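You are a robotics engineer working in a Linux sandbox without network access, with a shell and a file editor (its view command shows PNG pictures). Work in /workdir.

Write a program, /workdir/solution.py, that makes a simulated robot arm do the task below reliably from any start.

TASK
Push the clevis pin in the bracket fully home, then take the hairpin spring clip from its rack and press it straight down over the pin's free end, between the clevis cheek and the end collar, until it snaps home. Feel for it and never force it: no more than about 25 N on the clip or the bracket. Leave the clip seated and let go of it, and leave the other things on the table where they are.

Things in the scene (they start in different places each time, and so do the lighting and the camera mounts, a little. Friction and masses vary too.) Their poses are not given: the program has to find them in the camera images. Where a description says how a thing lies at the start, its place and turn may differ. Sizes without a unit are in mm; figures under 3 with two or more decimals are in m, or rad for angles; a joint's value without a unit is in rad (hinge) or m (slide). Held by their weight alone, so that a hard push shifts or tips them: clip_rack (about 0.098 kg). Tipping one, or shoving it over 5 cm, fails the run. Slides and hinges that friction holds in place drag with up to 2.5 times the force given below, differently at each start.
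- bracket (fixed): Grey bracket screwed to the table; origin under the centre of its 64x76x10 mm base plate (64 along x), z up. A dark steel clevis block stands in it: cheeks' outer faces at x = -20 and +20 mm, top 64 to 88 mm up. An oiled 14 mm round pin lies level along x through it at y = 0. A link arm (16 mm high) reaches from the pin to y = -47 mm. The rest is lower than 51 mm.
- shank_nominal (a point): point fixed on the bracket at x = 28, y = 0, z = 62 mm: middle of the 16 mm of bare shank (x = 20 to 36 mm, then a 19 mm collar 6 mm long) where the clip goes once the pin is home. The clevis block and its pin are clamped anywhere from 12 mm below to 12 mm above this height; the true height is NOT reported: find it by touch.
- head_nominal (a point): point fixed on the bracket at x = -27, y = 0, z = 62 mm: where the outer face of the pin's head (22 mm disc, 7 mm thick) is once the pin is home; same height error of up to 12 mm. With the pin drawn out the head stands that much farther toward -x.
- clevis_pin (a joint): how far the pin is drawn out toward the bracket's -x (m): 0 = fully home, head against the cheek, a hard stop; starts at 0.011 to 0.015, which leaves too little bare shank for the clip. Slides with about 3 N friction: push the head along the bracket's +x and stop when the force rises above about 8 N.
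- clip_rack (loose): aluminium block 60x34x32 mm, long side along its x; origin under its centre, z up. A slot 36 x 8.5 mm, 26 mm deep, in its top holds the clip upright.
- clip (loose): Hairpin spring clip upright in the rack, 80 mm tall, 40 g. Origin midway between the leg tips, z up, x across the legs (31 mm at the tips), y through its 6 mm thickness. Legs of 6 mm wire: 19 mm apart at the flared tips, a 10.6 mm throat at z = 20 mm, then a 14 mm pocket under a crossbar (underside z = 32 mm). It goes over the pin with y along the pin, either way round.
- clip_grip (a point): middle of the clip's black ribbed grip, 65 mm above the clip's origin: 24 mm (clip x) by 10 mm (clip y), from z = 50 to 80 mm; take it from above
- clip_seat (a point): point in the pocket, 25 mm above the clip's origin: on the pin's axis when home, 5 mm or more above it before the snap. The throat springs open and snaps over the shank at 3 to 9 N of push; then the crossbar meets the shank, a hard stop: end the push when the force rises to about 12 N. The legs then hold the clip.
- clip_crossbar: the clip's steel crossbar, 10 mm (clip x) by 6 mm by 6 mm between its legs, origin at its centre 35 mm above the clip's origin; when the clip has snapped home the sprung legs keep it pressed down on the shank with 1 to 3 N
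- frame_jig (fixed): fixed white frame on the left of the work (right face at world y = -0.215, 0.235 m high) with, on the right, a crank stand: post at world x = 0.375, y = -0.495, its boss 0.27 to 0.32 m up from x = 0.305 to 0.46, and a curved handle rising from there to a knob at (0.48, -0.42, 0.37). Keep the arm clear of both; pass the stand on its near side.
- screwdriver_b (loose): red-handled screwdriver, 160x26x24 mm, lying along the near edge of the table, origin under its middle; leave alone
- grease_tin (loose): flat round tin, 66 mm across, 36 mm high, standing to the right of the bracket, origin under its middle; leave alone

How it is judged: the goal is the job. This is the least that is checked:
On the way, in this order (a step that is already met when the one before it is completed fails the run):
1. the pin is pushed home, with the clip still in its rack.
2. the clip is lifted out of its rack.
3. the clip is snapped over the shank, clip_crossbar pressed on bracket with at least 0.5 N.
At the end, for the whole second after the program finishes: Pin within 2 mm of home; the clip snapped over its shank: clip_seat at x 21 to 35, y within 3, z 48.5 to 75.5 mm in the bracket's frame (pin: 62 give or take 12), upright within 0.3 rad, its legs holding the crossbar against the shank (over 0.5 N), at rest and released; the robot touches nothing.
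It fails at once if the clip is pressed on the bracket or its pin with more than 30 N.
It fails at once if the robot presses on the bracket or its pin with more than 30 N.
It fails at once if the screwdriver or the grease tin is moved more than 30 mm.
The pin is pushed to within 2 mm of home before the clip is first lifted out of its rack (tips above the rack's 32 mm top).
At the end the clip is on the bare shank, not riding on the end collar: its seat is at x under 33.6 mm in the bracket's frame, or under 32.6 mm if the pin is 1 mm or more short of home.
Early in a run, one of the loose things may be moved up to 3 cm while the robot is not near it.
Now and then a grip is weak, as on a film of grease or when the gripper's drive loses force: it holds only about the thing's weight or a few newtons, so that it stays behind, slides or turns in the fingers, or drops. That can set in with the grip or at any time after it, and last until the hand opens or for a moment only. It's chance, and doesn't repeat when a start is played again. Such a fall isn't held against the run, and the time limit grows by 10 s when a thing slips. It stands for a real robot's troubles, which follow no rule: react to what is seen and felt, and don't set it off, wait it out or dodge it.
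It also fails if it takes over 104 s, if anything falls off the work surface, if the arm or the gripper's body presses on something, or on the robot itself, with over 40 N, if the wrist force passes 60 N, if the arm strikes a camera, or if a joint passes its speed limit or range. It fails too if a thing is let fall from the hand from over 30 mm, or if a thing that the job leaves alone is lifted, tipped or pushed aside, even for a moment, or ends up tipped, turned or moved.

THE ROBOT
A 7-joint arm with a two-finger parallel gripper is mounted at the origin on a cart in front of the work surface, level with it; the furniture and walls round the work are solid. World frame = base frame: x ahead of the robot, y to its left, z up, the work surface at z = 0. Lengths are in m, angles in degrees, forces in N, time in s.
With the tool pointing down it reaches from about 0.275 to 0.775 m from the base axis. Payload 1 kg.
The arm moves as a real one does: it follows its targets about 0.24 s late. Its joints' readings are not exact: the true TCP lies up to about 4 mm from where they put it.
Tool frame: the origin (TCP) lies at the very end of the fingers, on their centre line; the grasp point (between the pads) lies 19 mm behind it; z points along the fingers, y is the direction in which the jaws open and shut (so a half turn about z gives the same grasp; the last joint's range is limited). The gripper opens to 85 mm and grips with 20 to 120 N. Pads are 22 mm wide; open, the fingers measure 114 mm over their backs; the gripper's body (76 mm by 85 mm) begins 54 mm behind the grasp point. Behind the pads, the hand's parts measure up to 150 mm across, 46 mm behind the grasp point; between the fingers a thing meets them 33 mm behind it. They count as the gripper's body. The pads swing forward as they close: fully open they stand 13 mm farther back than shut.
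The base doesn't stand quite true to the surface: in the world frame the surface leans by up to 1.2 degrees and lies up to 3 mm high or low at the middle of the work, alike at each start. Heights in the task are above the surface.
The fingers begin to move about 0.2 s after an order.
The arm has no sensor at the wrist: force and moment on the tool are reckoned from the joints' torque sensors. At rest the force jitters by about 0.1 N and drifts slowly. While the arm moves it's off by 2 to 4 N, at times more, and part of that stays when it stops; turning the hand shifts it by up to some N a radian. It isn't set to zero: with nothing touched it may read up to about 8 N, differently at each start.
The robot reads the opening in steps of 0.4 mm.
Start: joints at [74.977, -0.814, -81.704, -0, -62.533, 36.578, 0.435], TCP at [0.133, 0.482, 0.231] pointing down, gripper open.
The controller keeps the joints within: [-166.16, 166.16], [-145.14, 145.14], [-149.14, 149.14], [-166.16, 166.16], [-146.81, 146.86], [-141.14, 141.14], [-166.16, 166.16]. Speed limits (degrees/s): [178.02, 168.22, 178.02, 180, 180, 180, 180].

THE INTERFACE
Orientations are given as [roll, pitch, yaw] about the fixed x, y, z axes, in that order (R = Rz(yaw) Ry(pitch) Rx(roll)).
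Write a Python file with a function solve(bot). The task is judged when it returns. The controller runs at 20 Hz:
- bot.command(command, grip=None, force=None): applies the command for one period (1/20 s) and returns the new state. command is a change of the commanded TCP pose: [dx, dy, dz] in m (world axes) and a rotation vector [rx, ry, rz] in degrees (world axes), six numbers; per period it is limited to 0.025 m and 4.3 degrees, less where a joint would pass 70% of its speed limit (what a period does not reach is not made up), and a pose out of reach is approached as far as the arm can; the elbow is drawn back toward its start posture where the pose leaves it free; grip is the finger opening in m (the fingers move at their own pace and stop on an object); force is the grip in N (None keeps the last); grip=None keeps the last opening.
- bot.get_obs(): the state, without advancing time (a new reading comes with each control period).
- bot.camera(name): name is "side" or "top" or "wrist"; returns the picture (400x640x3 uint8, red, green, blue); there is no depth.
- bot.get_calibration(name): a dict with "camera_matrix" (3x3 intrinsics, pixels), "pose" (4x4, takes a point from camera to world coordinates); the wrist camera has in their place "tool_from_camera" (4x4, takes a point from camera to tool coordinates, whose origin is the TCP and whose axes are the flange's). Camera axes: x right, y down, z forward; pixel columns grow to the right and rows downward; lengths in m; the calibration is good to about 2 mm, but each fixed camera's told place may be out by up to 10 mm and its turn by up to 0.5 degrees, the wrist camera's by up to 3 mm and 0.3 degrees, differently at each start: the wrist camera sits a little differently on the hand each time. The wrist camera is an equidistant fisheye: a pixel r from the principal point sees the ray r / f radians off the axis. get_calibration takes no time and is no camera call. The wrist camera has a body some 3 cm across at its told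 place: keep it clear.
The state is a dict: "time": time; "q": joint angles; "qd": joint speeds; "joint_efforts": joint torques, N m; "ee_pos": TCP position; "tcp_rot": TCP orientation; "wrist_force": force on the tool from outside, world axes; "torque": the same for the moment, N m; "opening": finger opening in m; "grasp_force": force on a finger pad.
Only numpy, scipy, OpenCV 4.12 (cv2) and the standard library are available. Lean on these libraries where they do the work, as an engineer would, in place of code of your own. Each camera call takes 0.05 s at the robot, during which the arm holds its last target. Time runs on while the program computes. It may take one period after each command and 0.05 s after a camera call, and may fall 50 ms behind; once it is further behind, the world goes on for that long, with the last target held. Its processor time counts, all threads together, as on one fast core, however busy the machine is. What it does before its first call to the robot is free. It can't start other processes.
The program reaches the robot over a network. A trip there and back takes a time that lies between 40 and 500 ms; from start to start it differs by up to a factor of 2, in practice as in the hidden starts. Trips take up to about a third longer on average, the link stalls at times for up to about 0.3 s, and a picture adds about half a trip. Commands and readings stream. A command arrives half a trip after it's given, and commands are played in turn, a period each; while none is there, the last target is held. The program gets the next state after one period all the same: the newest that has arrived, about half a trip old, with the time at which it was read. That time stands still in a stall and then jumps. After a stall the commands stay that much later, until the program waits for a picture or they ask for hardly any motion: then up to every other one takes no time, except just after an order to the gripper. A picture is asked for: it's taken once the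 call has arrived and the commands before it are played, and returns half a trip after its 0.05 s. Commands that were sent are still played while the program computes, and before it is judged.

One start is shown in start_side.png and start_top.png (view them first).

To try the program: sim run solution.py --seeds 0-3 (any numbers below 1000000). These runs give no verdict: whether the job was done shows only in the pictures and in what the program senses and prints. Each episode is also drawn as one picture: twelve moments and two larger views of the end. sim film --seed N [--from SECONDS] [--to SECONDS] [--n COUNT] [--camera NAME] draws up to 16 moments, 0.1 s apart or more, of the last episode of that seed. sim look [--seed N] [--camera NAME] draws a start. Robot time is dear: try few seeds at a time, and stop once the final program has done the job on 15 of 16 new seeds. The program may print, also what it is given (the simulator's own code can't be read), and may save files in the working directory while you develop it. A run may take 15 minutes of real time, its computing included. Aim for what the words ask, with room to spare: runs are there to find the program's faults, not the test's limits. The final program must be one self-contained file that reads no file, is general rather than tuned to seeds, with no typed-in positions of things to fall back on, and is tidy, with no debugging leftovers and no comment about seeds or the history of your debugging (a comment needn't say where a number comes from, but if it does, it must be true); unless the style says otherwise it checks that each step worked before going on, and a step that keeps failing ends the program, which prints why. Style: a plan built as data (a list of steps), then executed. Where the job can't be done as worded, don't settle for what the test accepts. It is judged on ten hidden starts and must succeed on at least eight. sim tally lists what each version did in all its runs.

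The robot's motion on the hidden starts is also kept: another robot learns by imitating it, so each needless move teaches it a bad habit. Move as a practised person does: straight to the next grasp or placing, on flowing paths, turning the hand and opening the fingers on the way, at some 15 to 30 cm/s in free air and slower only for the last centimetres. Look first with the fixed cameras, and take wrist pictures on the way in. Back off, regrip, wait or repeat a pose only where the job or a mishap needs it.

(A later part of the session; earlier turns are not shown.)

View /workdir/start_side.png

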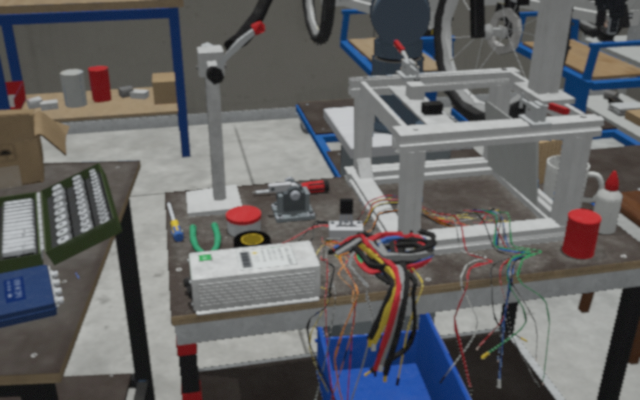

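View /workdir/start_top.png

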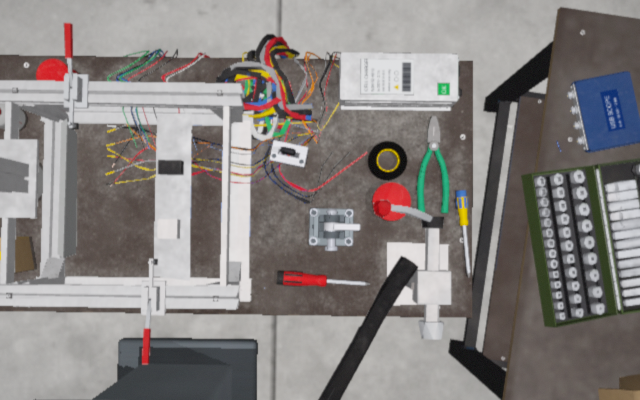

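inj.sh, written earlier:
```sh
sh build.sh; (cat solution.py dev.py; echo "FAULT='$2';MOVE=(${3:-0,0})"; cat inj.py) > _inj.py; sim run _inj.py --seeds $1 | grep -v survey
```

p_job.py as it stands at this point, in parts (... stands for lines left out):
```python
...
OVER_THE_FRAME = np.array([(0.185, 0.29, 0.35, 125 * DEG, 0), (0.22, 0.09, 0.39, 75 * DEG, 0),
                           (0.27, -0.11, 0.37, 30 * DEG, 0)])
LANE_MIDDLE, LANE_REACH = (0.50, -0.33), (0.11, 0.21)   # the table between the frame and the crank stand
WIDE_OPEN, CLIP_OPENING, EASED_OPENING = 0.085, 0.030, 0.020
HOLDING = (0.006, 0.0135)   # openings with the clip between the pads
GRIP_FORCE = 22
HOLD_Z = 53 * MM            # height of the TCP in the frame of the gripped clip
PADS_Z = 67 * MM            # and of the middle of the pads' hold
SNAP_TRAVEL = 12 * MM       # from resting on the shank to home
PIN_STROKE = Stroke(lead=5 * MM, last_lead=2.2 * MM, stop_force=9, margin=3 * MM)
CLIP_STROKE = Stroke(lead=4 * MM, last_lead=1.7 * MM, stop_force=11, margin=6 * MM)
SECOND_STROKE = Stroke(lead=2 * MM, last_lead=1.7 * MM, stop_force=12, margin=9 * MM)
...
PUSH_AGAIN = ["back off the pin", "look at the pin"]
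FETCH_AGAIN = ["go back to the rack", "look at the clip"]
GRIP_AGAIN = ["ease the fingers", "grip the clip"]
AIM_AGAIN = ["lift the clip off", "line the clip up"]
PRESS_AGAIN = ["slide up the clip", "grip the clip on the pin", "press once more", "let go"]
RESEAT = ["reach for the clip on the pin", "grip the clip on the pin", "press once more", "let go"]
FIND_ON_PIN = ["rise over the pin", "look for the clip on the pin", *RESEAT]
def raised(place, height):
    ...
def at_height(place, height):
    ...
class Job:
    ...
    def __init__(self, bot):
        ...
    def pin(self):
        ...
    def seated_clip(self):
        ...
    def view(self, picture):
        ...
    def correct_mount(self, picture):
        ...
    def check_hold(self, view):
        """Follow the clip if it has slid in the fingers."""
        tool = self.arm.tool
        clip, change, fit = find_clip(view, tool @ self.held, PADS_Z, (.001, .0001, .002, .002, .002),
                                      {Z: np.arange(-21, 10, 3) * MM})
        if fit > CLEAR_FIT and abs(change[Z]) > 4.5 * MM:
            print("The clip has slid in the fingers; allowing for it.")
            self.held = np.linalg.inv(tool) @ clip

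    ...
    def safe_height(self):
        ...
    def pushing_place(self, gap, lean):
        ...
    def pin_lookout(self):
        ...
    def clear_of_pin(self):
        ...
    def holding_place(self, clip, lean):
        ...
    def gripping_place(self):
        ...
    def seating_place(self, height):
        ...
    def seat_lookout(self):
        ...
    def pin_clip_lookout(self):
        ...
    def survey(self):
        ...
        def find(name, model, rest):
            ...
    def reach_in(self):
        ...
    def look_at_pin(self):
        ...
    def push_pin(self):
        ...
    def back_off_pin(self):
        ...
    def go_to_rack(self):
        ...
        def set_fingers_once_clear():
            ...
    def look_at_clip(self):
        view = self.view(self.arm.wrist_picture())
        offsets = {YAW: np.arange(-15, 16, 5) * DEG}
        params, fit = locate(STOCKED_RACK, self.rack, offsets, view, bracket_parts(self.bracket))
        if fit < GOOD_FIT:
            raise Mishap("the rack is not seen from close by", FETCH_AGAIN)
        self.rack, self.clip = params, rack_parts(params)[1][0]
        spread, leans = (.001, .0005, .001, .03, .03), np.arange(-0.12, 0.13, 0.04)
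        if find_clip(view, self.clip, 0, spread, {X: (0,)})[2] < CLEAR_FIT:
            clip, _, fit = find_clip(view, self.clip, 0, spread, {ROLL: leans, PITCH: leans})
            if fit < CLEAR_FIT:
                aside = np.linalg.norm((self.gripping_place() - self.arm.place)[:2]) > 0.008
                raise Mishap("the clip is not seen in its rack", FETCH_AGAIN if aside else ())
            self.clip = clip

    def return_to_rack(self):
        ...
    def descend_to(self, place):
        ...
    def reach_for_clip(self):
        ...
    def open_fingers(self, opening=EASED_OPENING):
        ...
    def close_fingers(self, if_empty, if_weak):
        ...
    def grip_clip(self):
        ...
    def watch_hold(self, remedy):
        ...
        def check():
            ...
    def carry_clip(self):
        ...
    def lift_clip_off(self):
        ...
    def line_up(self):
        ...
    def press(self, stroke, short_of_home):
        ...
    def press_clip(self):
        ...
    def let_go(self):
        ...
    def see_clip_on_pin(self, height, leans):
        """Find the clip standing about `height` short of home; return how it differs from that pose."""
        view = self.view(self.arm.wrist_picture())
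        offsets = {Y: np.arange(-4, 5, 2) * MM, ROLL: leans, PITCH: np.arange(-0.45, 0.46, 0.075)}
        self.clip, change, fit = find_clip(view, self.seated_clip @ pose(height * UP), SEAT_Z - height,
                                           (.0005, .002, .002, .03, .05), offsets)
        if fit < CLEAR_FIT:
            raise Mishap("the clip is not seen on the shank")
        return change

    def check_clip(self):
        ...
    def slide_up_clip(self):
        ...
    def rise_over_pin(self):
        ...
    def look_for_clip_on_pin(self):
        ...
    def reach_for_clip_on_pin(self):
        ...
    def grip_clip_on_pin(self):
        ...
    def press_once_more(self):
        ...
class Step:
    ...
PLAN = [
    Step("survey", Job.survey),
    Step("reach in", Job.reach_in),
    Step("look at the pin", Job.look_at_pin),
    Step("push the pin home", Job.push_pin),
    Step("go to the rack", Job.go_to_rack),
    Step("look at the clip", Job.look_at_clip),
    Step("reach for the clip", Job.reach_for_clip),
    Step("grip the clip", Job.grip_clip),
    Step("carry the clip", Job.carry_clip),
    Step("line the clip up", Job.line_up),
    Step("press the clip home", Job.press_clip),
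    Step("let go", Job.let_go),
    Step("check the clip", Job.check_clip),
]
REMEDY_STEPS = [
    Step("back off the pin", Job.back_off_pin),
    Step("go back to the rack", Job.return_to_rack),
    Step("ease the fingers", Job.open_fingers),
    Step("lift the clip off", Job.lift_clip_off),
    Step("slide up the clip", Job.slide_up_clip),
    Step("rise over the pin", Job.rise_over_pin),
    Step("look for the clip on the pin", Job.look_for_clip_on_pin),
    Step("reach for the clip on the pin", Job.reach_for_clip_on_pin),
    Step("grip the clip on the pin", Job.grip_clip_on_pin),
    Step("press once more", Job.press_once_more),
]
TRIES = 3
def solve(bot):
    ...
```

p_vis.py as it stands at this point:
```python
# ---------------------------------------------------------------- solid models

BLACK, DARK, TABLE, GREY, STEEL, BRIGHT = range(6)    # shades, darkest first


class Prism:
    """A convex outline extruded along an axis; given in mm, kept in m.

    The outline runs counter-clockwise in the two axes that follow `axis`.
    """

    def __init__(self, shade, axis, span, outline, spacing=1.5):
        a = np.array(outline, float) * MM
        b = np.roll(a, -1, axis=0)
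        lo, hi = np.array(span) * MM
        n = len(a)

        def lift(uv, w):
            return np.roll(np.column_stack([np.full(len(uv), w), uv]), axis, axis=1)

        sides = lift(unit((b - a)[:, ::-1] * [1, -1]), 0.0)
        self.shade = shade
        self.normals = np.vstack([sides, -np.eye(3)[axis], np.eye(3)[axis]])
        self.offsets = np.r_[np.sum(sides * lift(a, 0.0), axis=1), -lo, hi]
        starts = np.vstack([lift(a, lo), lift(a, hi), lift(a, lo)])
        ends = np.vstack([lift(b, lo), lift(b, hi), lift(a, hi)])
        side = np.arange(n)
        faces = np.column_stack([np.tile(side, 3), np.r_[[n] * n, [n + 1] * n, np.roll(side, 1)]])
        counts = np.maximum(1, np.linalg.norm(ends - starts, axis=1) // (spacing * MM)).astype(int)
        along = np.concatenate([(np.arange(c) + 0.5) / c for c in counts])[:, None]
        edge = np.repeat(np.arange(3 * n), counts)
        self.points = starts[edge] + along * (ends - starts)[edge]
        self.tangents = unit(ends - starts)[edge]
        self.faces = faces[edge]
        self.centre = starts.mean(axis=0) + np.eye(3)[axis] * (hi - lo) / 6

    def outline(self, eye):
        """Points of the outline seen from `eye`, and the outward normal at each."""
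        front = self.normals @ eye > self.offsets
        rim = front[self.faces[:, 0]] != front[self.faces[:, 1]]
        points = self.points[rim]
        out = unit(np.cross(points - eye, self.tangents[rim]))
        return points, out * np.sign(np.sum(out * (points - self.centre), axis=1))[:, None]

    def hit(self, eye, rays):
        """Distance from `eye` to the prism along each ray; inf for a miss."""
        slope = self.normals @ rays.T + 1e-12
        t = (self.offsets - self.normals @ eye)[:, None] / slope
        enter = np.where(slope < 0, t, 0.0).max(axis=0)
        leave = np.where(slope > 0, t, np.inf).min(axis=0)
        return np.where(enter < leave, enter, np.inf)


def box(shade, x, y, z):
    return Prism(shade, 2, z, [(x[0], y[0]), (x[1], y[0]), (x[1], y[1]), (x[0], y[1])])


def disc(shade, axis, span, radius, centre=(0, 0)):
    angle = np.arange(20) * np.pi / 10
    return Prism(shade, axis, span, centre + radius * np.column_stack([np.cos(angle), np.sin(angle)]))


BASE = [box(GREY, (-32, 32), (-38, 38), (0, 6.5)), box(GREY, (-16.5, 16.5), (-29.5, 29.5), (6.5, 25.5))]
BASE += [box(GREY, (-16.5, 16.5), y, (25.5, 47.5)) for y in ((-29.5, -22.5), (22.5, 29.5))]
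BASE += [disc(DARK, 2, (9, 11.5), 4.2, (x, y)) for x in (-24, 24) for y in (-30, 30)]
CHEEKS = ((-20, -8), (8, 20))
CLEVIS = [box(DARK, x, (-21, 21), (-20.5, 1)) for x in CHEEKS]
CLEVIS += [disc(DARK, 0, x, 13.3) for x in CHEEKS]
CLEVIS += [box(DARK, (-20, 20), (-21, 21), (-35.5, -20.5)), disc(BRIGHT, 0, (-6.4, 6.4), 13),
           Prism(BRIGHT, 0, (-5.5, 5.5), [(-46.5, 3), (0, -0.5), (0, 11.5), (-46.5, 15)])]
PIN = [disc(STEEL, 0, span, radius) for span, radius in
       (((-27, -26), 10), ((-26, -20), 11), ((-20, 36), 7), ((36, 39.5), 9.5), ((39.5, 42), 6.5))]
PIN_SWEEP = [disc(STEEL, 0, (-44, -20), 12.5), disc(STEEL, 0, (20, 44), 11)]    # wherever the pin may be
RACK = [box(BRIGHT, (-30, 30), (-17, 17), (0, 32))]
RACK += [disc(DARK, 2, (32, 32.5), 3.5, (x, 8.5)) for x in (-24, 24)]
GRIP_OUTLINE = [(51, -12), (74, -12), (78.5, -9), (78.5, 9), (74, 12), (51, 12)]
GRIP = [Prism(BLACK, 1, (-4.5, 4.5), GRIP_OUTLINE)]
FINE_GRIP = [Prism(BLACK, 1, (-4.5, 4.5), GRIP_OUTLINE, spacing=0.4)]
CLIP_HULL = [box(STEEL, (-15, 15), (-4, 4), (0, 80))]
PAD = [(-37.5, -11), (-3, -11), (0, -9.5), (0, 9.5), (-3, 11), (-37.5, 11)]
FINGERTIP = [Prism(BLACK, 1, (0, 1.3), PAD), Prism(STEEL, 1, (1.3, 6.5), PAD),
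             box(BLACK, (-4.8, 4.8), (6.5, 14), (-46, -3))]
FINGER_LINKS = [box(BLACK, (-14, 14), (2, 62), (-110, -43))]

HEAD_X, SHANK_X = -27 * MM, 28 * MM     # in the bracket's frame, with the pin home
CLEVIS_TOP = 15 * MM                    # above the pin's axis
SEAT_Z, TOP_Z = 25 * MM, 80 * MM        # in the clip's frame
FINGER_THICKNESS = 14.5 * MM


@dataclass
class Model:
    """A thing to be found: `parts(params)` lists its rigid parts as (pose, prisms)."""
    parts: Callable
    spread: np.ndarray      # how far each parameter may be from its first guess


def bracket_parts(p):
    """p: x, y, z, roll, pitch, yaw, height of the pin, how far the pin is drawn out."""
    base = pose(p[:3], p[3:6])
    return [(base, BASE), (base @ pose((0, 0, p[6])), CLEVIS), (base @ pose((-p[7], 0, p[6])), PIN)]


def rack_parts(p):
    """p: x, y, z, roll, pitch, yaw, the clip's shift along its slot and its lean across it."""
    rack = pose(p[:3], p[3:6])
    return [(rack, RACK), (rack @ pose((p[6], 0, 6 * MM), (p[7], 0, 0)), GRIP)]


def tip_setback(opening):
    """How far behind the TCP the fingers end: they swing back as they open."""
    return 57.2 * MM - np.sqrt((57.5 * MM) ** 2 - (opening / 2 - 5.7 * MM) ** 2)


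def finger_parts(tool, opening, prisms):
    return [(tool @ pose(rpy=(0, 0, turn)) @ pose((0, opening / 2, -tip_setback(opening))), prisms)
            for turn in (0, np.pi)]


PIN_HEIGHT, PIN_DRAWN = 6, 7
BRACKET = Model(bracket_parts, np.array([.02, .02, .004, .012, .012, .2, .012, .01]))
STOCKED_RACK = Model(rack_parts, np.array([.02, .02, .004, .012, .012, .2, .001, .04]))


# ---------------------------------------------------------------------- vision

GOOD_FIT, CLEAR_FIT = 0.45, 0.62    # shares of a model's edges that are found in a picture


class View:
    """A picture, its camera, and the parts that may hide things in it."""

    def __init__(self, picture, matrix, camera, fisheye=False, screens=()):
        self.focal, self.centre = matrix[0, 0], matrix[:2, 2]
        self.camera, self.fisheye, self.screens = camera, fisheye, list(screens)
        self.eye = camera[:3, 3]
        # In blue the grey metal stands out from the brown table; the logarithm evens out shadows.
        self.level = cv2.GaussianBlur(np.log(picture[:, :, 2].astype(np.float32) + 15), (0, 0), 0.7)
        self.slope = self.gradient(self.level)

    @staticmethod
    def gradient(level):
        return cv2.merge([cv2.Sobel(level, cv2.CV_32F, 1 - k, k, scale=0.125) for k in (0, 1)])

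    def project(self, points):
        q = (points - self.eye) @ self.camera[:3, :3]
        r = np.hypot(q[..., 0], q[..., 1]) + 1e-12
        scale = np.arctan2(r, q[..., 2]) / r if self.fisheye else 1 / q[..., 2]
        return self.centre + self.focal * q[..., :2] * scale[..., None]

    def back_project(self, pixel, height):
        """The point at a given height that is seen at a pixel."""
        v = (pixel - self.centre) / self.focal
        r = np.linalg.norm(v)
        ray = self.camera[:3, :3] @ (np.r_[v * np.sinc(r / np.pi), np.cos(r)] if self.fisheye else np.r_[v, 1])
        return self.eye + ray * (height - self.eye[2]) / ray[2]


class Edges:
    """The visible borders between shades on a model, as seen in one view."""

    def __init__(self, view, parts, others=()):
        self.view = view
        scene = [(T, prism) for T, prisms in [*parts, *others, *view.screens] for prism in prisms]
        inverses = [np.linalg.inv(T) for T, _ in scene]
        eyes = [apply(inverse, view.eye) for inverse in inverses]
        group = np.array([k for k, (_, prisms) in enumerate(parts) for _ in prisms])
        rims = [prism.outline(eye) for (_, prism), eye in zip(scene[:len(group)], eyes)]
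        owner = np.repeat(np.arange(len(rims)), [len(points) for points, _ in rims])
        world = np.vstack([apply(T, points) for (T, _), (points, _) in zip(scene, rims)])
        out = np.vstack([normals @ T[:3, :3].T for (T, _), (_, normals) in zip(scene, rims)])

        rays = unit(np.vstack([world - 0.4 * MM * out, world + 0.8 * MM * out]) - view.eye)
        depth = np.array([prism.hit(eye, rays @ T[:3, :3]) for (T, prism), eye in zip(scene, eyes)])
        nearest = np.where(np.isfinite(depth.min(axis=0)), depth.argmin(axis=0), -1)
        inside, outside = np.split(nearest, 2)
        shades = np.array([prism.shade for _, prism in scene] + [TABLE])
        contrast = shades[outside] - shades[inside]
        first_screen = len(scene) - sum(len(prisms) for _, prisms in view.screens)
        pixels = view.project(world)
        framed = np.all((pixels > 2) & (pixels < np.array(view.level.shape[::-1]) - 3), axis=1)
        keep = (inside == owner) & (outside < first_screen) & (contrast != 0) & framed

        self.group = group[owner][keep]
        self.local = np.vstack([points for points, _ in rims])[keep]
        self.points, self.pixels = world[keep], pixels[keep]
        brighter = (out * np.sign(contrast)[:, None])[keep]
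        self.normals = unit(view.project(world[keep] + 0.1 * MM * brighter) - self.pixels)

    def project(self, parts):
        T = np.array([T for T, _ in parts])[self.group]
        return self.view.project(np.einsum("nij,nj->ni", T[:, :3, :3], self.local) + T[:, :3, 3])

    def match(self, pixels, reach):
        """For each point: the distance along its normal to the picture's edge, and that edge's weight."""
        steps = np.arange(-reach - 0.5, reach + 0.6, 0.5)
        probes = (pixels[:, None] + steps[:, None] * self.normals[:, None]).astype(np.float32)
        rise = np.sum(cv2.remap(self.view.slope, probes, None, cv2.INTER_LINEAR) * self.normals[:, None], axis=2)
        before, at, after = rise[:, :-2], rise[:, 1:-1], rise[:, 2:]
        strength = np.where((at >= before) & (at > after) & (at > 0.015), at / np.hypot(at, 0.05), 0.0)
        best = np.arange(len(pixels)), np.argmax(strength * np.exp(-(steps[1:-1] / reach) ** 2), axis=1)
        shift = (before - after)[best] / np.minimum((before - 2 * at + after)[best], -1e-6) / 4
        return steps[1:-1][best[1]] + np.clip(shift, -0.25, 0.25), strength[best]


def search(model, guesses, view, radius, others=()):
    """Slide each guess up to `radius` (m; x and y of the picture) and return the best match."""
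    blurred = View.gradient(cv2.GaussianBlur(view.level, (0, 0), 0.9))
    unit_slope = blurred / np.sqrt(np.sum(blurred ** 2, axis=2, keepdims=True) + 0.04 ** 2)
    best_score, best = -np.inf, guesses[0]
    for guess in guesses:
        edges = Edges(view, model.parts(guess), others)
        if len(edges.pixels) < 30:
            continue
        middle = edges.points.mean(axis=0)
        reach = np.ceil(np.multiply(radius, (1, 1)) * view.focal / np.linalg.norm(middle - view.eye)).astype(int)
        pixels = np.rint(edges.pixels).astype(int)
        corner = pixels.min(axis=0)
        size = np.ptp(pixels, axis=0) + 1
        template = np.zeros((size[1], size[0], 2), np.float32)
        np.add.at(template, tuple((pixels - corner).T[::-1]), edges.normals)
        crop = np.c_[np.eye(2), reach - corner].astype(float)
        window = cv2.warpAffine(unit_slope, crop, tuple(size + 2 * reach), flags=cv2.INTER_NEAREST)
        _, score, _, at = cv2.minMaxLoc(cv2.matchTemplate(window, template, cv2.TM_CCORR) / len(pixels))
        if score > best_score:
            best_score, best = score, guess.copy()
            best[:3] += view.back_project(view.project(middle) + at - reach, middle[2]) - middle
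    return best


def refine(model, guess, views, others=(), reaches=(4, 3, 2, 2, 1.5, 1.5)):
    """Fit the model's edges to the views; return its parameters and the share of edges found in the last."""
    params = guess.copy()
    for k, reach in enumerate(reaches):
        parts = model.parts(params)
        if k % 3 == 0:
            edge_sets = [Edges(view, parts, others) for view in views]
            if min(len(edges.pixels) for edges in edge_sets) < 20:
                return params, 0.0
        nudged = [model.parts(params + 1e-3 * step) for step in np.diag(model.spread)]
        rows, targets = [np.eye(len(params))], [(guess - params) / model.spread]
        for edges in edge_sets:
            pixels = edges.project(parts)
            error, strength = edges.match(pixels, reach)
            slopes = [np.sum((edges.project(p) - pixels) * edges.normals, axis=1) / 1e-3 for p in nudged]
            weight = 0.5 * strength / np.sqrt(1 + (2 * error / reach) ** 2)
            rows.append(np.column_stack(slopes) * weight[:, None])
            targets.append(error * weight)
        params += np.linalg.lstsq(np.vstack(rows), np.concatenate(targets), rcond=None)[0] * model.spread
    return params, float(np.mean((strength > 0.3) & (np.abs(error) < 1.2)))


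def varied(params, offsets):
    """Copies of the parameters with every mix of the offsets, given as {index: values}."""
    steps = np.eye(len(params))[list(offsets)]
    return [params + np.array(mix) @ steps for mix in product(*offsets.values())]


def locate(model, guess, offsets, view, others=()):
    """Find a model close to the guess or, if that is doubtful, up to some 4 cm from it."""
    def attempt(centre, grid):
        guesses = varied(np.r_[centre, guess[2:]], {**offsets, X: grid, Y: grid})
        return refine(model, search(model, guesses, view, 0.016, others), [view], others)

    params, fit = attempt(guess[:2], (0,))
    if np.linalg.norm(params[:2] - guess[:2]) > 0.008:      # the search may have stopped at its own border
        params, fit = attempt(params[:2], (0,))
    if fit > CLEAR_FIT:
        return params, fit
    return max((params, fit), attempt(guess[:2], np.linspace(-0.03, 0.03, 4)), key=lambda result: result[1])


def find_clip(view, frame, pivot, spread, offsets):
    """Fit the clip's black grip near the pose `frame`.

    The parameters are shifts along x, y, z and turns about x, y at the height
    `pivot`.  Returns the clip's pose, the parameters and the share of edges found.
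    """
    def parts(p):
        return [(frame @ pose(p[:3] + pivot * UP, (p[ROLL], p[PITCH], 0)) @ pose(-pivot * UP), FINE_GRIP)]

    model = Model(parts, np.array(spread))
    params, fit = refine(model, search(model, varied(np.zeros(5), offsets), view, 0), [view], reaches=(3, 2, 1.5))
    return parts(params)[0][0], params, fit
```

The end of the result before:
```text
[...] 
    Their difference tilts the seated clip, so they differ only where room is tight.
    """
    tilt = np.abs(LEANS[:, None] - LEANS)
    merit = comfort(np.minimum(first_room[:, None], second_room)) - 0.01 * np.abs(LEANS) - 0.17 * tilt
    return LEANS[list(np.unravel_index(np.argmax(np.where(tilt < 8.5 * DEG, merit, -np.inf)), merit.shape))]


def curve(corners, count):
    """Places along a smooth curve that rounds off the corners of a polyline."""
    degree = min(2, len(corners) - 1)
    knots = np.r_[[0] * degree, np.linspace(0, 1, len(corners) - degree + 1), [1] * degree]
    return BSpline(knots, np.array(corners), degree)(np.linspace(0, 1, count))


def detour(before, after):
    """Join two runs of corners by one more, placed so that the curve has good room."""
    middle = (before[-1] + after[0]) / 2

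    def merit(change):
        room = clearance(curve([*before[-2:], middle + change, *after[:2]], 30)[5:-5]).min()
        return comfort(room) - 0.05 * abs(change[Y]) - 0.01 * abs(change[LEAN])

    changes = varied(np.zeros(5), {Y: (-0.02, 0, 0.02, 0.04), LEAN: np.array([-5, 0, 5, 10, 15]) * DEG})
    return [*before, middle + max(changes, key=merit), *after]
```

```bash
cd /workdir && python3 - <<'E'
s=open('p_job.py').read()
s=s.replace('''        """Follow the clip if it has slid in the fingers."""''','''        """See where the clip sits in the fingers now: it may have slid."""''')
s=s.replace('''        if fit > CLEAR_FIT and abs(change[Z]) > 4.5 * MM:
            print("The clip has slid in the fingers; allowing for it.")
            self.held = np.linalg.inv(tool) @ clip
''','''        if fit > CLEAR_FIT:
            self.held = np.linalg.inv(tool) @ clip
            if abs(change[Z]) > 6 * MM:
                print("The clip has slid in the fingers; allowing for it.")
''')
s=s.replace('''        if fit < CLEAR_FIT:
            raise Mishap("the clip is not seen on the shank")''','''        if fit < SURE_FIT:
            raise Mishap("the clip is not seen on the shank")''')
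open('p_job.py','w').write(s)
s=open('p_vis.py').read()
s=s.replace("GOOD_FIT, CLEAR_FIT = 0.45, 0.62    # shares","GOOD_FIT, CLEAR_FIT, SURE_FIT = 0.45, 0.62, 0.7     # shares")
open('p_vis.py','w').write(s)
E
cat dev.py; sh inj.sh 11 "slide"
```

```text

import pickle,time as _t
np.set_printoptions(precision=1,suppress=True,linewidth=220)
_solve,_refine,_feel=solve,refine,Arm.feel
D=dict(log=[],pics=[],fits=[],step='')
def refine(model,guess,views,others=(),*a,**k):
    p,f=_refine(model,guess,views,others,*a,**k)
    D['fits'].append((D['step'],len(D['pics'])-1,p,f,[(T,[(q.normals,) for q in []]) for T,_ in model.parts(p)]))
    print('  fit',D['step'],p*1e3,round(f,2));return p,f
def feel(a,d,free,exp,st):
    t=a.state['time'];k=len(D['log']);r=_feel(a,d,free,exp,st);D.setdefault('feels',[]).append((k,len(D['log']),d,exp))
    print('  feel',None if r is None else round(r*1e3,1),'t',round(t,1),round(a.state['time'],1),'lean',round(a.place[4]/DEG),'trip',round(a.trip,2));return r
Arm.feel=feel
class Proxy:
    def __init__(s,b):s.b=b
    def __getattr__(s,n):return getattr(s.b,n)
    def command(s,*a,**k):
        o=s.b.command(*a,**k);D['log'].append((D['step'],a[0],k,o));return o
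    def camera(s,n):
        im=s.b.camera(n);D['pics'].append((D['step'],n,im,s.b.get_obs()));return im
def wrap(st):
    f=st.action
    def g(job):
        D['step']=st.name
        try:f(job)
        finally:D.setdefault('jobs',[]).append((st.name,{k:np.copy(v) for k,v in vars(job).items() if isinstance(v,(np.ndarray,float))}))
    st.action=g
for st in PLAN+REMEDY_STEPS:wrap(st)
def solve(bot):
    D['c']={n:bot.get_calibration(n) for n in('top','side','wrist')};f=f'd/run_{_t.time_ns()//10**9%10**6}_{_t.time_ns()%1000}.pkl';print(f)
    try:_solve(Proxy(bot))
    finally:pickle.dump(D,open(f,'wb'))
seed 11: ran (45.14 s, 0.86 s of it while the program computed)
  peaks (forces smoothed over 0.04 s; joint_speed as a share of its limit): {'wrist_N': 17.41, 'joint_speed': 0.28}
  printed:
    d/run_220151_297.pkl
      fit look at the pin [-3.3  1.  -0.1] 0.81
      fit look at the pin [ 446.4 -343.4   -0.9   12.8   -6.6  -15.1   49.3   11.4] 0.79
      fit look at the pin [ 446.4 -343.4   -0.9   12.8   -6.6  -15.    49.3   11.4] 0.79
      feel 0.5 t 8.7 14.3 lean 3 trip 0.42
      fit look at the clip [ 581.8 -339.4   -0.2   -0.3  -12.2 1388.2   -0.5    0.6] 0.87
      fit look at the clip [ 0.1 -0.1 -0.1 -2.  -4.6] 0.95
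      fit line the clip up [ 0.2  0.   0.5  0.  -0.1] 0.78
      fit line the clip up [ 445.5 -343.7    1.2   20.5   -8.1  -19.4   50.5    0.1] 0.86
    INJECT slide 25.6
      feel None t 23.4 31.4 lean 13 trip 0.42
    At 'press the clip home': the clip slides in the fingers; trying again.
      feel 4.7 t 34.3 41.0 lean 13 trip 0.42
      fit check the clip [ 0.1  1.7 -1.6  8.  89.2] 0.94
    The pin is home and the clip is seated.
seed 11 drawn, picture: /workdir/pics/film_34_11.png
1 run
```

```bash
cd /workdir && sh inj.sh 5 "tilt"
```

```text
seed 5: ran (37.48 s, 1.11 s of it while the program computed)
  peaks (forces smoothed over 0.04 s; joint_speed as a share of its limit): {'wrist_N': 29.38, 'joint_speed': 0.28}
  printed:
    d/run_220218_586.pkl
      fit look at the pin [1.6 0.9 0.2] 0.77
      fit look at the pin [ 376.  -307.    -3.2   10.    -6.    98.9   68.1   10.8] 0.76
      feel -0.4 t 8.0 10.8 lean 0 trip 0.4
      fit look at the clip [ 520.8 -310.8    0.4    0.4   -6.7 1498.6   -0.5   -5.6] 0.85
      fit look at the clip [ 0.2  0.1  0.   0.7 -6.2] 0.95
      fit line the clip up [ 0.2  0.   5.9 -0.  -0. ] 0.86
      fit line the clip up [ 374.7 -307.6   -0.5   23.9  -10.2   95.9   70.5    0.2] 0.82
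      feel -5.0 t 18.8 22.5 lean 10 trip 0.4
    INJECT at let go
      fit check the clip [  0.   -0.2  -1.4  -5.4 323.3] 0.92
    At 'check the clip': the clip leans on the shank; trying again.
      feel 6.7 t 29.8 33.8 lean 11 trip 0.4
      fit check the clip [ 0.1  0.5 -0.5  6.9 10.1] 0.7
    The pin is home and the clip is seated.
seed 5 drawn, picture: /workdir/pics/film_35_5.png
1 run
```

```bash
cd /workdir && python3 free.py 1; cat free.py; cat fe.py; cat tv.py; ls d/run_* | wc -l
```

```text
220218_586 {'reach in': 6, 'look at the pi': 4, 'push the pin h': 14, 'go to the rack': 4, 'look at the cl': 3, 'reach for the ': 3, 'grip the clip': 3, 'carry the clip': 8, 'line the clip ': 3, 'press the clip': 30, 'let go': 14, 'check the clip': 5, 'grip the clip ': 7, 'press once mor': 12}
from tv import *
import os
for f in sorted(glob.glob('d/run_*'),key=os.path.getmtime)[-int(sys.argv[1]):]:
    D=pickle.load(open(f,'rb'));N=np.array([l[0] for l in D['log']]);F=np.array([l[3]['wrist_force'] for l in D['log']]);F=np.linalg.norm(F-np.median(F[100:],axis=0),axis=1)
    print(f[6:-4],{str(n)[:14]:round(float(F[N==n][(14 if n in('go to the rack','let go') else 0):].max(initial=0))) for n in dict.fromkeys(N)})
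from tv import *
F=sorted(glob.glob('d/run_*'),key=__import__('os').path.getmtime)[-int(sys.argv[1]):] if sys.argv[1].isdigit() else sys.argv[1:]
w=[]
for f in F:
    D=pickle.load(open(f,'rb'))
    for a,b,d,exp in D.get('feels',[]):
        L=D['log'][a:b+14];im=np.full((200,400,3),255,np.uint8);t0=L[0][3]['time']
        c=np.cumsum([np.dot(l[1][:3],d) for l in L]);P=np.array([l[3]['ee_pos']@d for l in L]);Fo=np.array([l[3]['wrist_force'] for l in L]);t=np.array([l[3]['time'] for l in L])-t0
        Fo=Fo-np.median(Fo[8:16],axis=0);side=unit(np.cross(d,[1,0,0]) if abs(d[2])>.5 else np.cross(d,UP))
        for y in(0,10,20):cv2.line(im,(0,160-y*7),(400,160-y*7),(210,210,210))
        for y,col in((-Fo@d*7,(0,0,255)),(Fo@side*7,(0,160,0)),((P-P[b-a-1])*5e3+140,(255,0,0))):cv2.polylines(im,[np.c_[t*55,160-y].astype(np.int32)],False,col)
        cv2.putText(im,f[6:-4]+' '+L[0][0],(3,12),0,.4,(0,0,0));w.append(im)
tile(w,'b.png',4)
exec(open('solution.py').read())
import pickle,time,glob,sys
np.set_printoptions(precision=4,suppress=True,linewidth=200)
def toolpose(o): return pose(o['ee_pos'],o['tcp_rot']*DEG)
def draw(im,view,parts,others=(),n=520):
    e=Edges(view,parts,others)
    if len(e.pixels)<3: return np.zeros((n,n,3),np.uint8)
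    c=(e.pixels.min(0)+e.pixels.max(0))/2;h=np.ptp(e.pixels,axis=0).max()/2*1.3;s=n/2/h
    o=cv2.warpAffine(np.clip(255*(im[:,:,::-1]/255.)**.75*1.1,0,255).astype(np.uint8),np.c_[np.eye(2)*s,-(c-h)*s],(n,n),flags=cv2.INTER_CUBIC)
    er,st=e.match(e.pixels,1.5)
    for p,g in zip(e.pixels,(st>.3)&(abs(er)<1.2)):cv2.circle(o,tuple(np.rint((p-c+h)*s).astype(int)),1,(0,255,0) if g else (0,0,255),-1)
    return o
def tile(w,f,k=3):
    w=w+[w[0]*0]*(-len(w)%k);cv2.imwrite(f,np.vstack([np.hstack(w[i:i+k]) for i in range(0,len(w),k)]))
class FB:
    def __init__(s,D,o):s.D,s.o=D,o
    def get_calibration(s,n):return s.D['c'][n]
    def get_obs(s):return s.o
def at(D,step,before,k=-1):
    "job as it stood after the step `before`, and the picture of `step`"
    _,_,im,o=[p for p in D['pics'] if p[0]==step][k];j=Job(FB(D,o))
    for kk,v in [x for n,x in D['jobs'] if n==before][k].items():setattr(j,kk,v.copy())
    return j,im,j.view(im)
25
```

```bash
cd /workdir && python3 - <<'E'
from tv import *
D=pickle.load(open('d/run_220218_586.pkl','rb'))
a,b,d,exp=D['feels'][1];L=D['log'][a-10:b+25];print(d,exp,b-a)
c=np.cumsum([np.dot(l[1][:3],d) for l in L]);p0=L[10][3]['ee_pos']
for k,l in enumerate(L):print(k-10,l[0][:6],round(l[3]['time'],2),round((c[k]-c[9])*1e3,1),round((l[3]['ee_pos']-p0)@d*1e3,1),l[3]['wrist_force'].round(1),round(l[3]['opening']*1e3,1),round(l[3]['grasp_force']))
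E
python3 fe.py 4
```

View /workdir/b.png

```text
[ 0.0078  0.0248 -0.9997] 0.02499999999999999 74
-10 line t 18.35 -21.4 -3.6 [ 3.2 -6.2 -2.5] 9.7 27
-9 line t 18.4 -17.2 -3.6 [ 3.1 -6.3 -2.6] 9.7 27
-8 line t 18.45 -13.6 -3.5 [ 3.1 -6.2 -2.6] 9.7 27
-7 line t 18.5 -10.5 -3.6 [ 3.1 -6.3 -2.6] 9.7 27
-6 line t 18.55 -7.9 -3.5 [ 3.2 -6.2 -2.6] 9.7 27
-5 line t 18.6 -5.6 -3.5 [ 3.3 -6.1 -2.4] 9.7 27
-4 line t 18.65 -3.7 -3.2 [ 2.7 -6.3 -2.3] 9.7 27
-3 line t 18.7 -2.1 -2.8 [ 2.9 -6.  -1.9] 9.7 27
-2 line t 18.73 -0.7 -2.2 [ 2.9 -6.1 -1.9] 9.7 27
-1 line t 18.78 0.0 -1.2 [ 2.8 -6.6 -1.9] 9.7 27
0 press  18.82 0.0 0.0 [ 2.5 -6.7 -1.1] 9.7 27
1 press  18.88 0.0 2.1 [ 2.7 -6.5 -0.7] 9.7 27
2 press  18.89 0.0 3.0 [ 3.2 -6.  -0.3] 9.7 27
3 press  18.93 0.0 5.0 [ 2.7 -6.3  0.6] 9.7 27
4 press  18.98 0.0 8.3 [ 1.8 -6.1  0.4] 9.7 27
5 press  19.08 0.0 15.1 [ 1.4 -6.7  0.2] 9.7 27
6 press  19.15 0.1 18.2 [ 1.  -6.   0.2] 9.7 27
7 press  19.19 0.1 19.7 [ 0.5 -5.4  0.8] 9.7 27
8 press  19.23 0.2 20.8 [ 0.6 -5.1  0.6] 9.7 27
9 press  19.28 1.1 21.7 [ 1.  -5.2  0.9] 9.7 27
10 press  19.33 2.0 22.3 [ 1.2 -5.5  0.9] 9.7 27
11 press  19.38 2.5 22.6 [ 1.5 -5.1  0.9] 9.7 27
12 press  19.44 2.9 22.9 [ 1.7 -5.5  1. ] 9.7 27
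13 press  19.49 3.1 23.1 [ 1.8 -5.6  1.2] 9.7 27
14 press  19.53 3.3 23.2 [ 2.  -6.   1.2] 9.7 27
15 press  19.58 3.5 23.4 [ 2.1 -5.7  1.5] 9.7 27
16 press  19.64 3.6 23.8 [ 2.5 -5.6  1.6] 9.7 27
17 press  19.69 4.0 24.2 [ 2.4 -5.8  1.5] 9.7 27
18 press  19.75 4.5 24.9 [ 3.1 -5.7  2.2] 9.7 27
19 press  19.79 5.1 25.3 [ 3.1 -5.6  2.1] 9.7 27
20 press  19.82 5.6 25.7 [ 2.9 -5.8  1.7] 9.7 27
21 press  19.88 5.9 26.2 [ 2.4 -5.9  1.7] 9.7 27
22 press  19.94 6.4 26.6 [ 2.6 -6.3  1.8] 9.7 27
23 press  19.99 6.8 26.9 [ 2.6 -6.3  1.7] 9.7 27
24 press  20.04 7.1 27.1 [ 2.5 -6.3  1.5] 9.7 27
25 press  20.1 7.3 27.4 [ 2.4 -6.1  1.4] 9.7 27
26 press  20.15 7.6 27.7 [ 2.5 -5.5  1.7] 9.7 27
27 press  20.19 8.0 28.0 [ 2.6 -5.7  1.9] 9.7 27
28 press  20.24 8.3 28.4 [ 2.3 -5.9  1.4] 9.7 27
29 press  20.3 8.7 28.9 [ 2.2 -6.1  1.7] 9.7 27
30 press  20.35 9.1 29.3 [ 2.  -6.2  1.4] 9.7 27
31 press  20.4 9.6 29.7 [ 2.  -6.3  1.6] 9.7 27
32 press  20.45 10.0 30.1 [ 2.2 -6.2  1.4] 9.7 27
33 press  20.48 10.4 30.3 [ 2.5 -6.   1.6] 9.7 27
34 press  20.52 10.6 30.6 [ 2.6 -6.   1.5] 9.7 27
35 press  20.57 10.8 30.9 [ 2.8 -6.1  1.9] 9.7 27
36 press  20.65 11.1 31.4 [ 2.7 -6.4  2. ] 9.7 27
37 press  20.68 11.6 31.5 [ 2.5 -6.2  2.3] 9.7 27
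38 press  20.69 11.8 31.6 [ 2.5 -6.4  2.3] 9.7 27
39 press  20.74 11.8 31.9 [ 2.6 -6.6  3.1] 9.7 28
40 press  20.85 12.2 32.8 [ 2.4 -6.5  3.8] 9.7 28
41 press  20.9 13.0 33.1 [ 2.1 -6.4  4. ] 9.7 28
42 press  20.95 13.6 33.5 [ 2.2 -6.6  4.2] 9.7 28
43 press  20.99 14.1 33.7 [ 1.9 -6.6  4.8] 9.7 28
44 press  21.04 14.4 34.0 [ 2.2 -6.4  5.2] 9.7 28
45 press  21.09 14.7 34.3 [ 2.5 -6.5  5.2] 9.7 28
46 press  21.14 15.1 34.6 [ 2.7 -6.6  6. ] 9.7 28
47 press  21.18 15.4 34.9 [ 2.6 -6.6  6.3] 9.7 28
48 press  21.21 15.7 35.1 [ 2.7 -6.7  6.5] 9.7 28
49 press  21.26 16.0 35.5 [ 3.2 -6.4  7.2] 9.7 28
50 press  21.32 16.4 36.2 [ 3.5 -6.3  6.6] 9.7 28
51 press  21.38 17.1 36.8 [ 3.4 -6.3  6.1] 9.7 28
52 press  21.44 17.8 37.5 [ 3.8 -6.5  5. ] 9.7 28
53 press  21.48 18.4 38.0 [ 3.9 -6.7  4.4] 9.7 28
54 press  21.52 18.8 38.3 [ 4.1 -7.   3.4] 9.7 28
55 press  21.57 19.2 38.7 [ 4.  -7.3  2.4] 9.7 28
56 press  21.64 19.6 39.3 [ 4.  -7.8  1.7] 9.7 27
57 press  21.7 20.2 39.7 [ 4.2 -7.7  1. ] 9.7 27
58 press  21.75 20.6 40.1 [ 3.9 -7.6  0.5] 9.7 27
59 press  21.79 21.0 40.5 [ 4.1 -7.4  0.1] 9.7 27
60 press  21.84 21.3 41.0 [ 4.  -7.4 -0.6] 9.7 27
61 press  21.89 21.7 41.5 [ 4.  -7.2 -0.8] 9.7 27
62 press  21.94 22.0 42.0 [ 4.1 -7.2 -0.8] 9.7 27
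63 press  22.0 22.3 42.4 [ 4.2 -6.5 -0.5] 9.7 27
64 press  22.05 22.7 42.8 [ 4.2 -6.5  0. ] 9.7 27
65 press  22.08 23.1 43.1 [ 4.  -6.1  0.5] 9.7 27
66 press  22.13 23.3 43.3 [ 3.  -4.7  5.5] 9.7 28
67 press  22.18 23.6 43.4 [ 2.8 -4.   7.1] 9.7 28
68 press  22.23 23.6 43.4 [ 2.5 -3.   9. ] 9.7 29
69 press  22.27 23.7 43.5 [ 2.  -2.4 11.5] 9.7 29
70 press  22.32 23.8 43.6 [ 2.2 -2.  13.1] 9.7 29
71 press  22.38 23.8 43.7 [ 1.7 -1.5 15.8] 9.7 30
72 press  22.42 23.9 43.7 [ 2.2 -1.6 17.5] 9.7 30
73 press  22.47 20.0 43.8 [ 1.3 -1.1 18.5] 9.7 30
74 press  22.54 20.2 43.9 [ 0.4 -0.4 21.6] 9.7 30
75 press  22.6 20.7 43.9 [-0.3 -0.2 23.5] 9.7 31
76 press  22.65 21.0 44.0 [-0.5  0.2 24.5] 9.7 31
77 press  22.7 21.0 44.0 [-0.1 -0.  23.7] 9.7 31
78 press  22.75 21.0 44.0 [-0.2  0.  24.9] 9.7 31
79 press  22.8 21.0 44.0 [ 0.1 -0.  24.9] 9.7 31
80 press  22.85 21.0 44.0 [ 0.3 -0.  24.8] 9.7 31
81 press  22.9 21.1 44.0 [ 0.4 -0.1 24.7] 9.7 31
82 press  22.95 21.1 44.0 [ 0.4 -0.1 24.7] 9.7 31
83 press  22.98 21.1 44.0 [ 0.3 -0.1 24.7] 9.7 31
84 press  23.02 21.2 44.0 [ 0.4 -0.1 24.7] 9.7 31
85 press  23.1 21.2 44.0 [ 0.4 -0.1 24.7] 9.7 31
86 press  23.15 21.3 44.0 [ 0.4 -0.1 24.7] 9.7 31
87 press  23.18 21.3 44.0 [ 0.4 -0.1 24.7] 9.7 31
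88 press  23.23 21.4 44.0 [ 0.7  0.1 25.9] 9.7 31
89 press  23.27 21.5 44.1 [ 1.9  2.4 28.9] 9.7 32
90 press  23.28 21.6 44.1 [ 2.   2.6 28.9] 9.7 32
91 press  23.33 21.7 44.1 [ 1.2  0.3 27.2] 9.7 31
92 press  23.43 21.9 44.1 [ 1.3  0.  27.2] 9.7 31
93 press  23.47 22.0 44.1 [ 1.3  0.3 27.4] 9.7 31
94 press  23.5 22.2 44.1 [ 1.4 -0.1 27.6] 9.7 31
95 press  23.55 22.3 44.1 [ 1.5 -0.3 26.8] 9.7 31
96 press  23.65 22.4 44.2 [ 1.6 -0.8 27.2] 9.7 31
97 press  23.69 22.5 44.2 [ 1.  -1.4 27.8] 9.7 31
98 press  23.74 22.5 44.3 [ 1.  -1.5 27.9] 9.7 32
```

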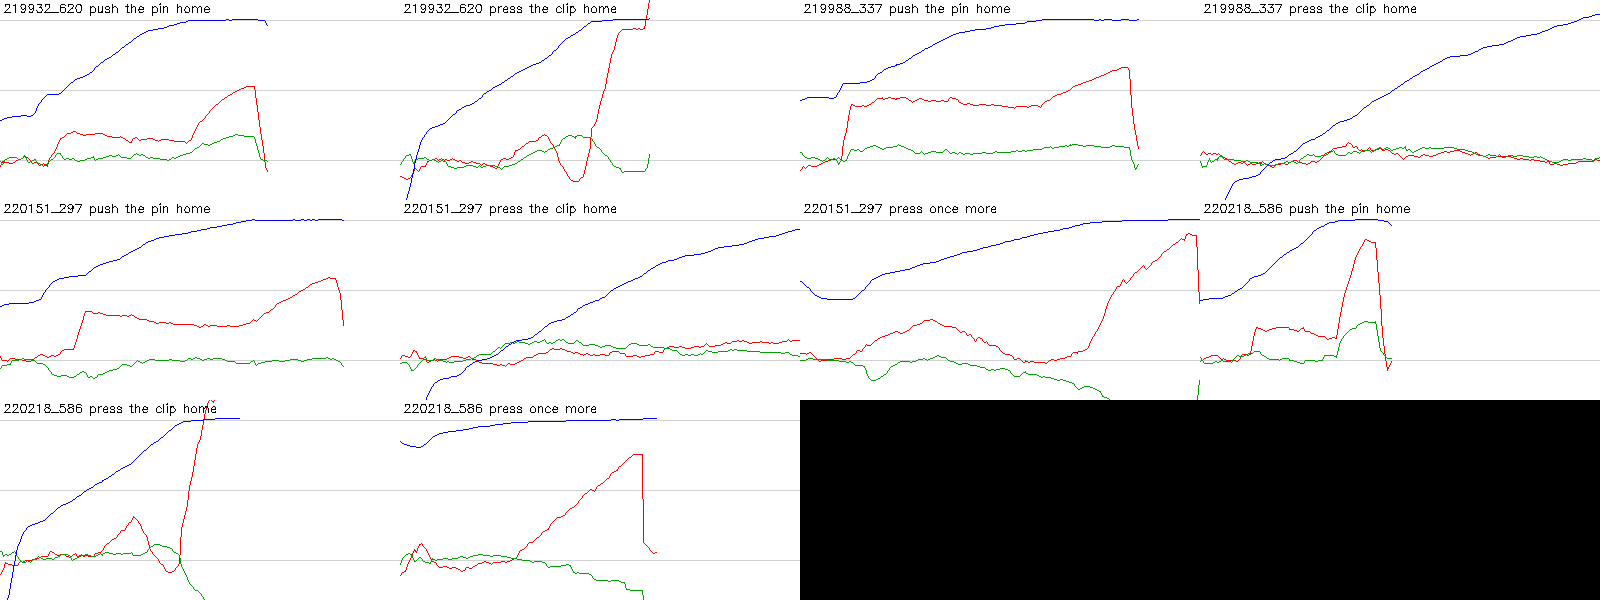

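```bash
cd /workdir && python3 - <<'E'
from tv import *
import os
w=[]
for f in sorted(glob.glob('d/run_*'),key=os.path.getmtime):
    D=pickle.load(open(f,'rb'))
    fs=[x for x in D['fits'] if x[0]=='line the clip up' and len(x[2])==5]
    fe=[x for x in D.get('feels',[]) if D['log'][x[0]][0]=='press the clip home']
    if not fs or not fe: continue
    a,b,d,exp=fe[0];r=sum(np.dot(l[1][:3],d) for l in D['log'][a:b])
    J=dict(D['jobs'][::-1]);dz=(J['line the clip up']['held']-J['carry the clip']['held'])[2,3]
    Fz=np.array([-l[3]['wrist_force']@d for l in D['log'][a:b+14]]);Fz-=np.median(Fz[8:16])
    print(f[6:-4],'fit z',round(fs[0][2][2]*1e3,1),round(fs[0][3],2),'applied',round(-dz*1e3,1),'err',round((r-exp)*1e3,1),'raw err',round((r-exp-dz)*1e3,1),'F',round(Fz.max()),'t',round((b-a)*.05,1),'br',J['line the clip up']['bracket'][[2,6]]*1e3, 'rack z',round(J['carry the clip']['rack'][2]*1e3,1))
    try:
        j,im,v=at(D,'carry the clip','carry the clip',0)
        w.append(draw(im,v,[(j.arm.tool@j.held,FINE_GRIP)],n=320));cv2.putText(w[-1],f[6:-4]+' %.1f'%(fs[0][2][2]*1e3),(3,12),0,.45,(0,255,255))
    except Exception as e:print(e)
tile(w[-15:],'b.png',5)
E
```

View /workdir/b.png

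```text
218211_589 fit z -0.3 0.89 applied -0.0 err -0.5 raw err -0.5 F 13 t 4.5 br [ 3.4183 68.5234] rack z 1.1
218211_113 fit z -1.6 0.84 applied -0.0 err 0.3 raw err 0.3 F 15 t 4.7 br [ 1.9508 70.8381] rack z 3.0
218211_815 fit z 1.3 0.77 applied -0.0 err 0.2 raw err 0.2 F 15 t 5.5 br [ 2.011  56.5137] rack z 2.8
218212_517 fit z 0.7 0.98 applied -0.0 err 2.8 raw err 2.8 F 13 t 6.7 br [ 0.6877 63.6007] rack z -1.5
218339_853 fit z 0.8 0.82 applied -0.0 err -1.4 raw err -1.4 F 12 t 4.5 br [ 5.1488 51.1401] rack z 3.4
218339_477 fit z 2.1 0.71 applied -0.0 err 0.4 raw err 0.4 F 18 t 4.7 br [-0.5097 70.6109] rack z 0.9
218340_255 fit z 0.5 0.74 applied -0.0 err 1.7 raw err 1.7 F 15 t 5.7 br [ 2.5509 72.071 ] rack z 2.7
218340_848 fit z 0.5 0.95 applied -0.0 err -0.8 raw err -0.8 F 20 t 5.4 br [ 3.3082 61.2666] rack z 4.0
218394_538 fit z 0.8 0.73 applied -0.0 err 1.0 raw err 1.0 F 16 t 4.9 br [ 1.9358 69.8137] rack z 3.5
218395_788 fit z 0.2 0.81 applied -0.0 err 0.3 raw err 0.3 F 15 t 5.6 br [ 0.4883 60.8619] rack z 2.0
218665_245 fit z 1.2 0.97 applied -0.0 err 6.2 raw err 6.2 F 2 t 7.9 br [ 3.1847 58.6808] rack z 2.7
218827_956 fit z 1.7 0.93 applied 0.2 err 6.0 raw err 6.2 F 1 t 8.1 br [ 1.0693 50.5529] rack z 0.8
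219155_178 fit z 2.7 0.78 applied -0.0 err 2.2 raw err 2.2 F 13 t 6.8 br [ 2.2036 62.0941] rack z 1.6
219208_894 fit z 3.0 0.73 applied -0.0 err 3.5 raw err 3.5 F 14 t 6.9 br [ 1.767  56.2147] rack z 1.3
219262_485 fit z 0.1 0.81 applied -0.0 err -0.9 raw err -0.9 F 12 t 5.2 br [ 2.6248 63.1276] rack z 1.6
219540_947 fit z -8.8 0.92 applied -8.8 err -0.9 raw err -9.8 F 16 t 5.5 br [ 2.0548 58.3889] rack z 2.4
219629_203 fit z 0.3 0.89 applied -0.0 err -0.7 raw err -0.7 F 19 t 5.4 br [ 2.1425 65.7923] rack z -1.2
219764_686 fit z -8.9 0.97 applied -8.9 err -1.0 raw err -9.9 F 16 t 5.9 br [ 2.0391 58.3137] rack z 2.5
219834_857 fit z -0.4 0.82 applied -0.0 err -1.4 raw err -1.4 F 19 t 5.2 br [ 2.3737 65.934 ] rack z -0.1
219932_620 fit z -4.3 0.64 applied -0.0 err -4.6 raw err -4.6 F 24 t 3.9 br [ 2.1036 68.9495] rack z 1.8
219988_337 fit z 0.7 0.75 applied -0.0 err 6.1 raw err 6.1 F 3 t 7.0 br [ 1.5662 60.7704] rack z 2.1
220151_297 fit z 0.5 0.78 applied 0.4 err 6.1 raw err 6.5 F 3 t 8.1 br [ 1.1755 50.4718] rack z -0.2
220218_586 fit z 5.9 0.86 applied 5.8 err -5.0 raw err 0.7 F 24 t 3.7 br [-0.4994 70.5123] rack z 0.4
```

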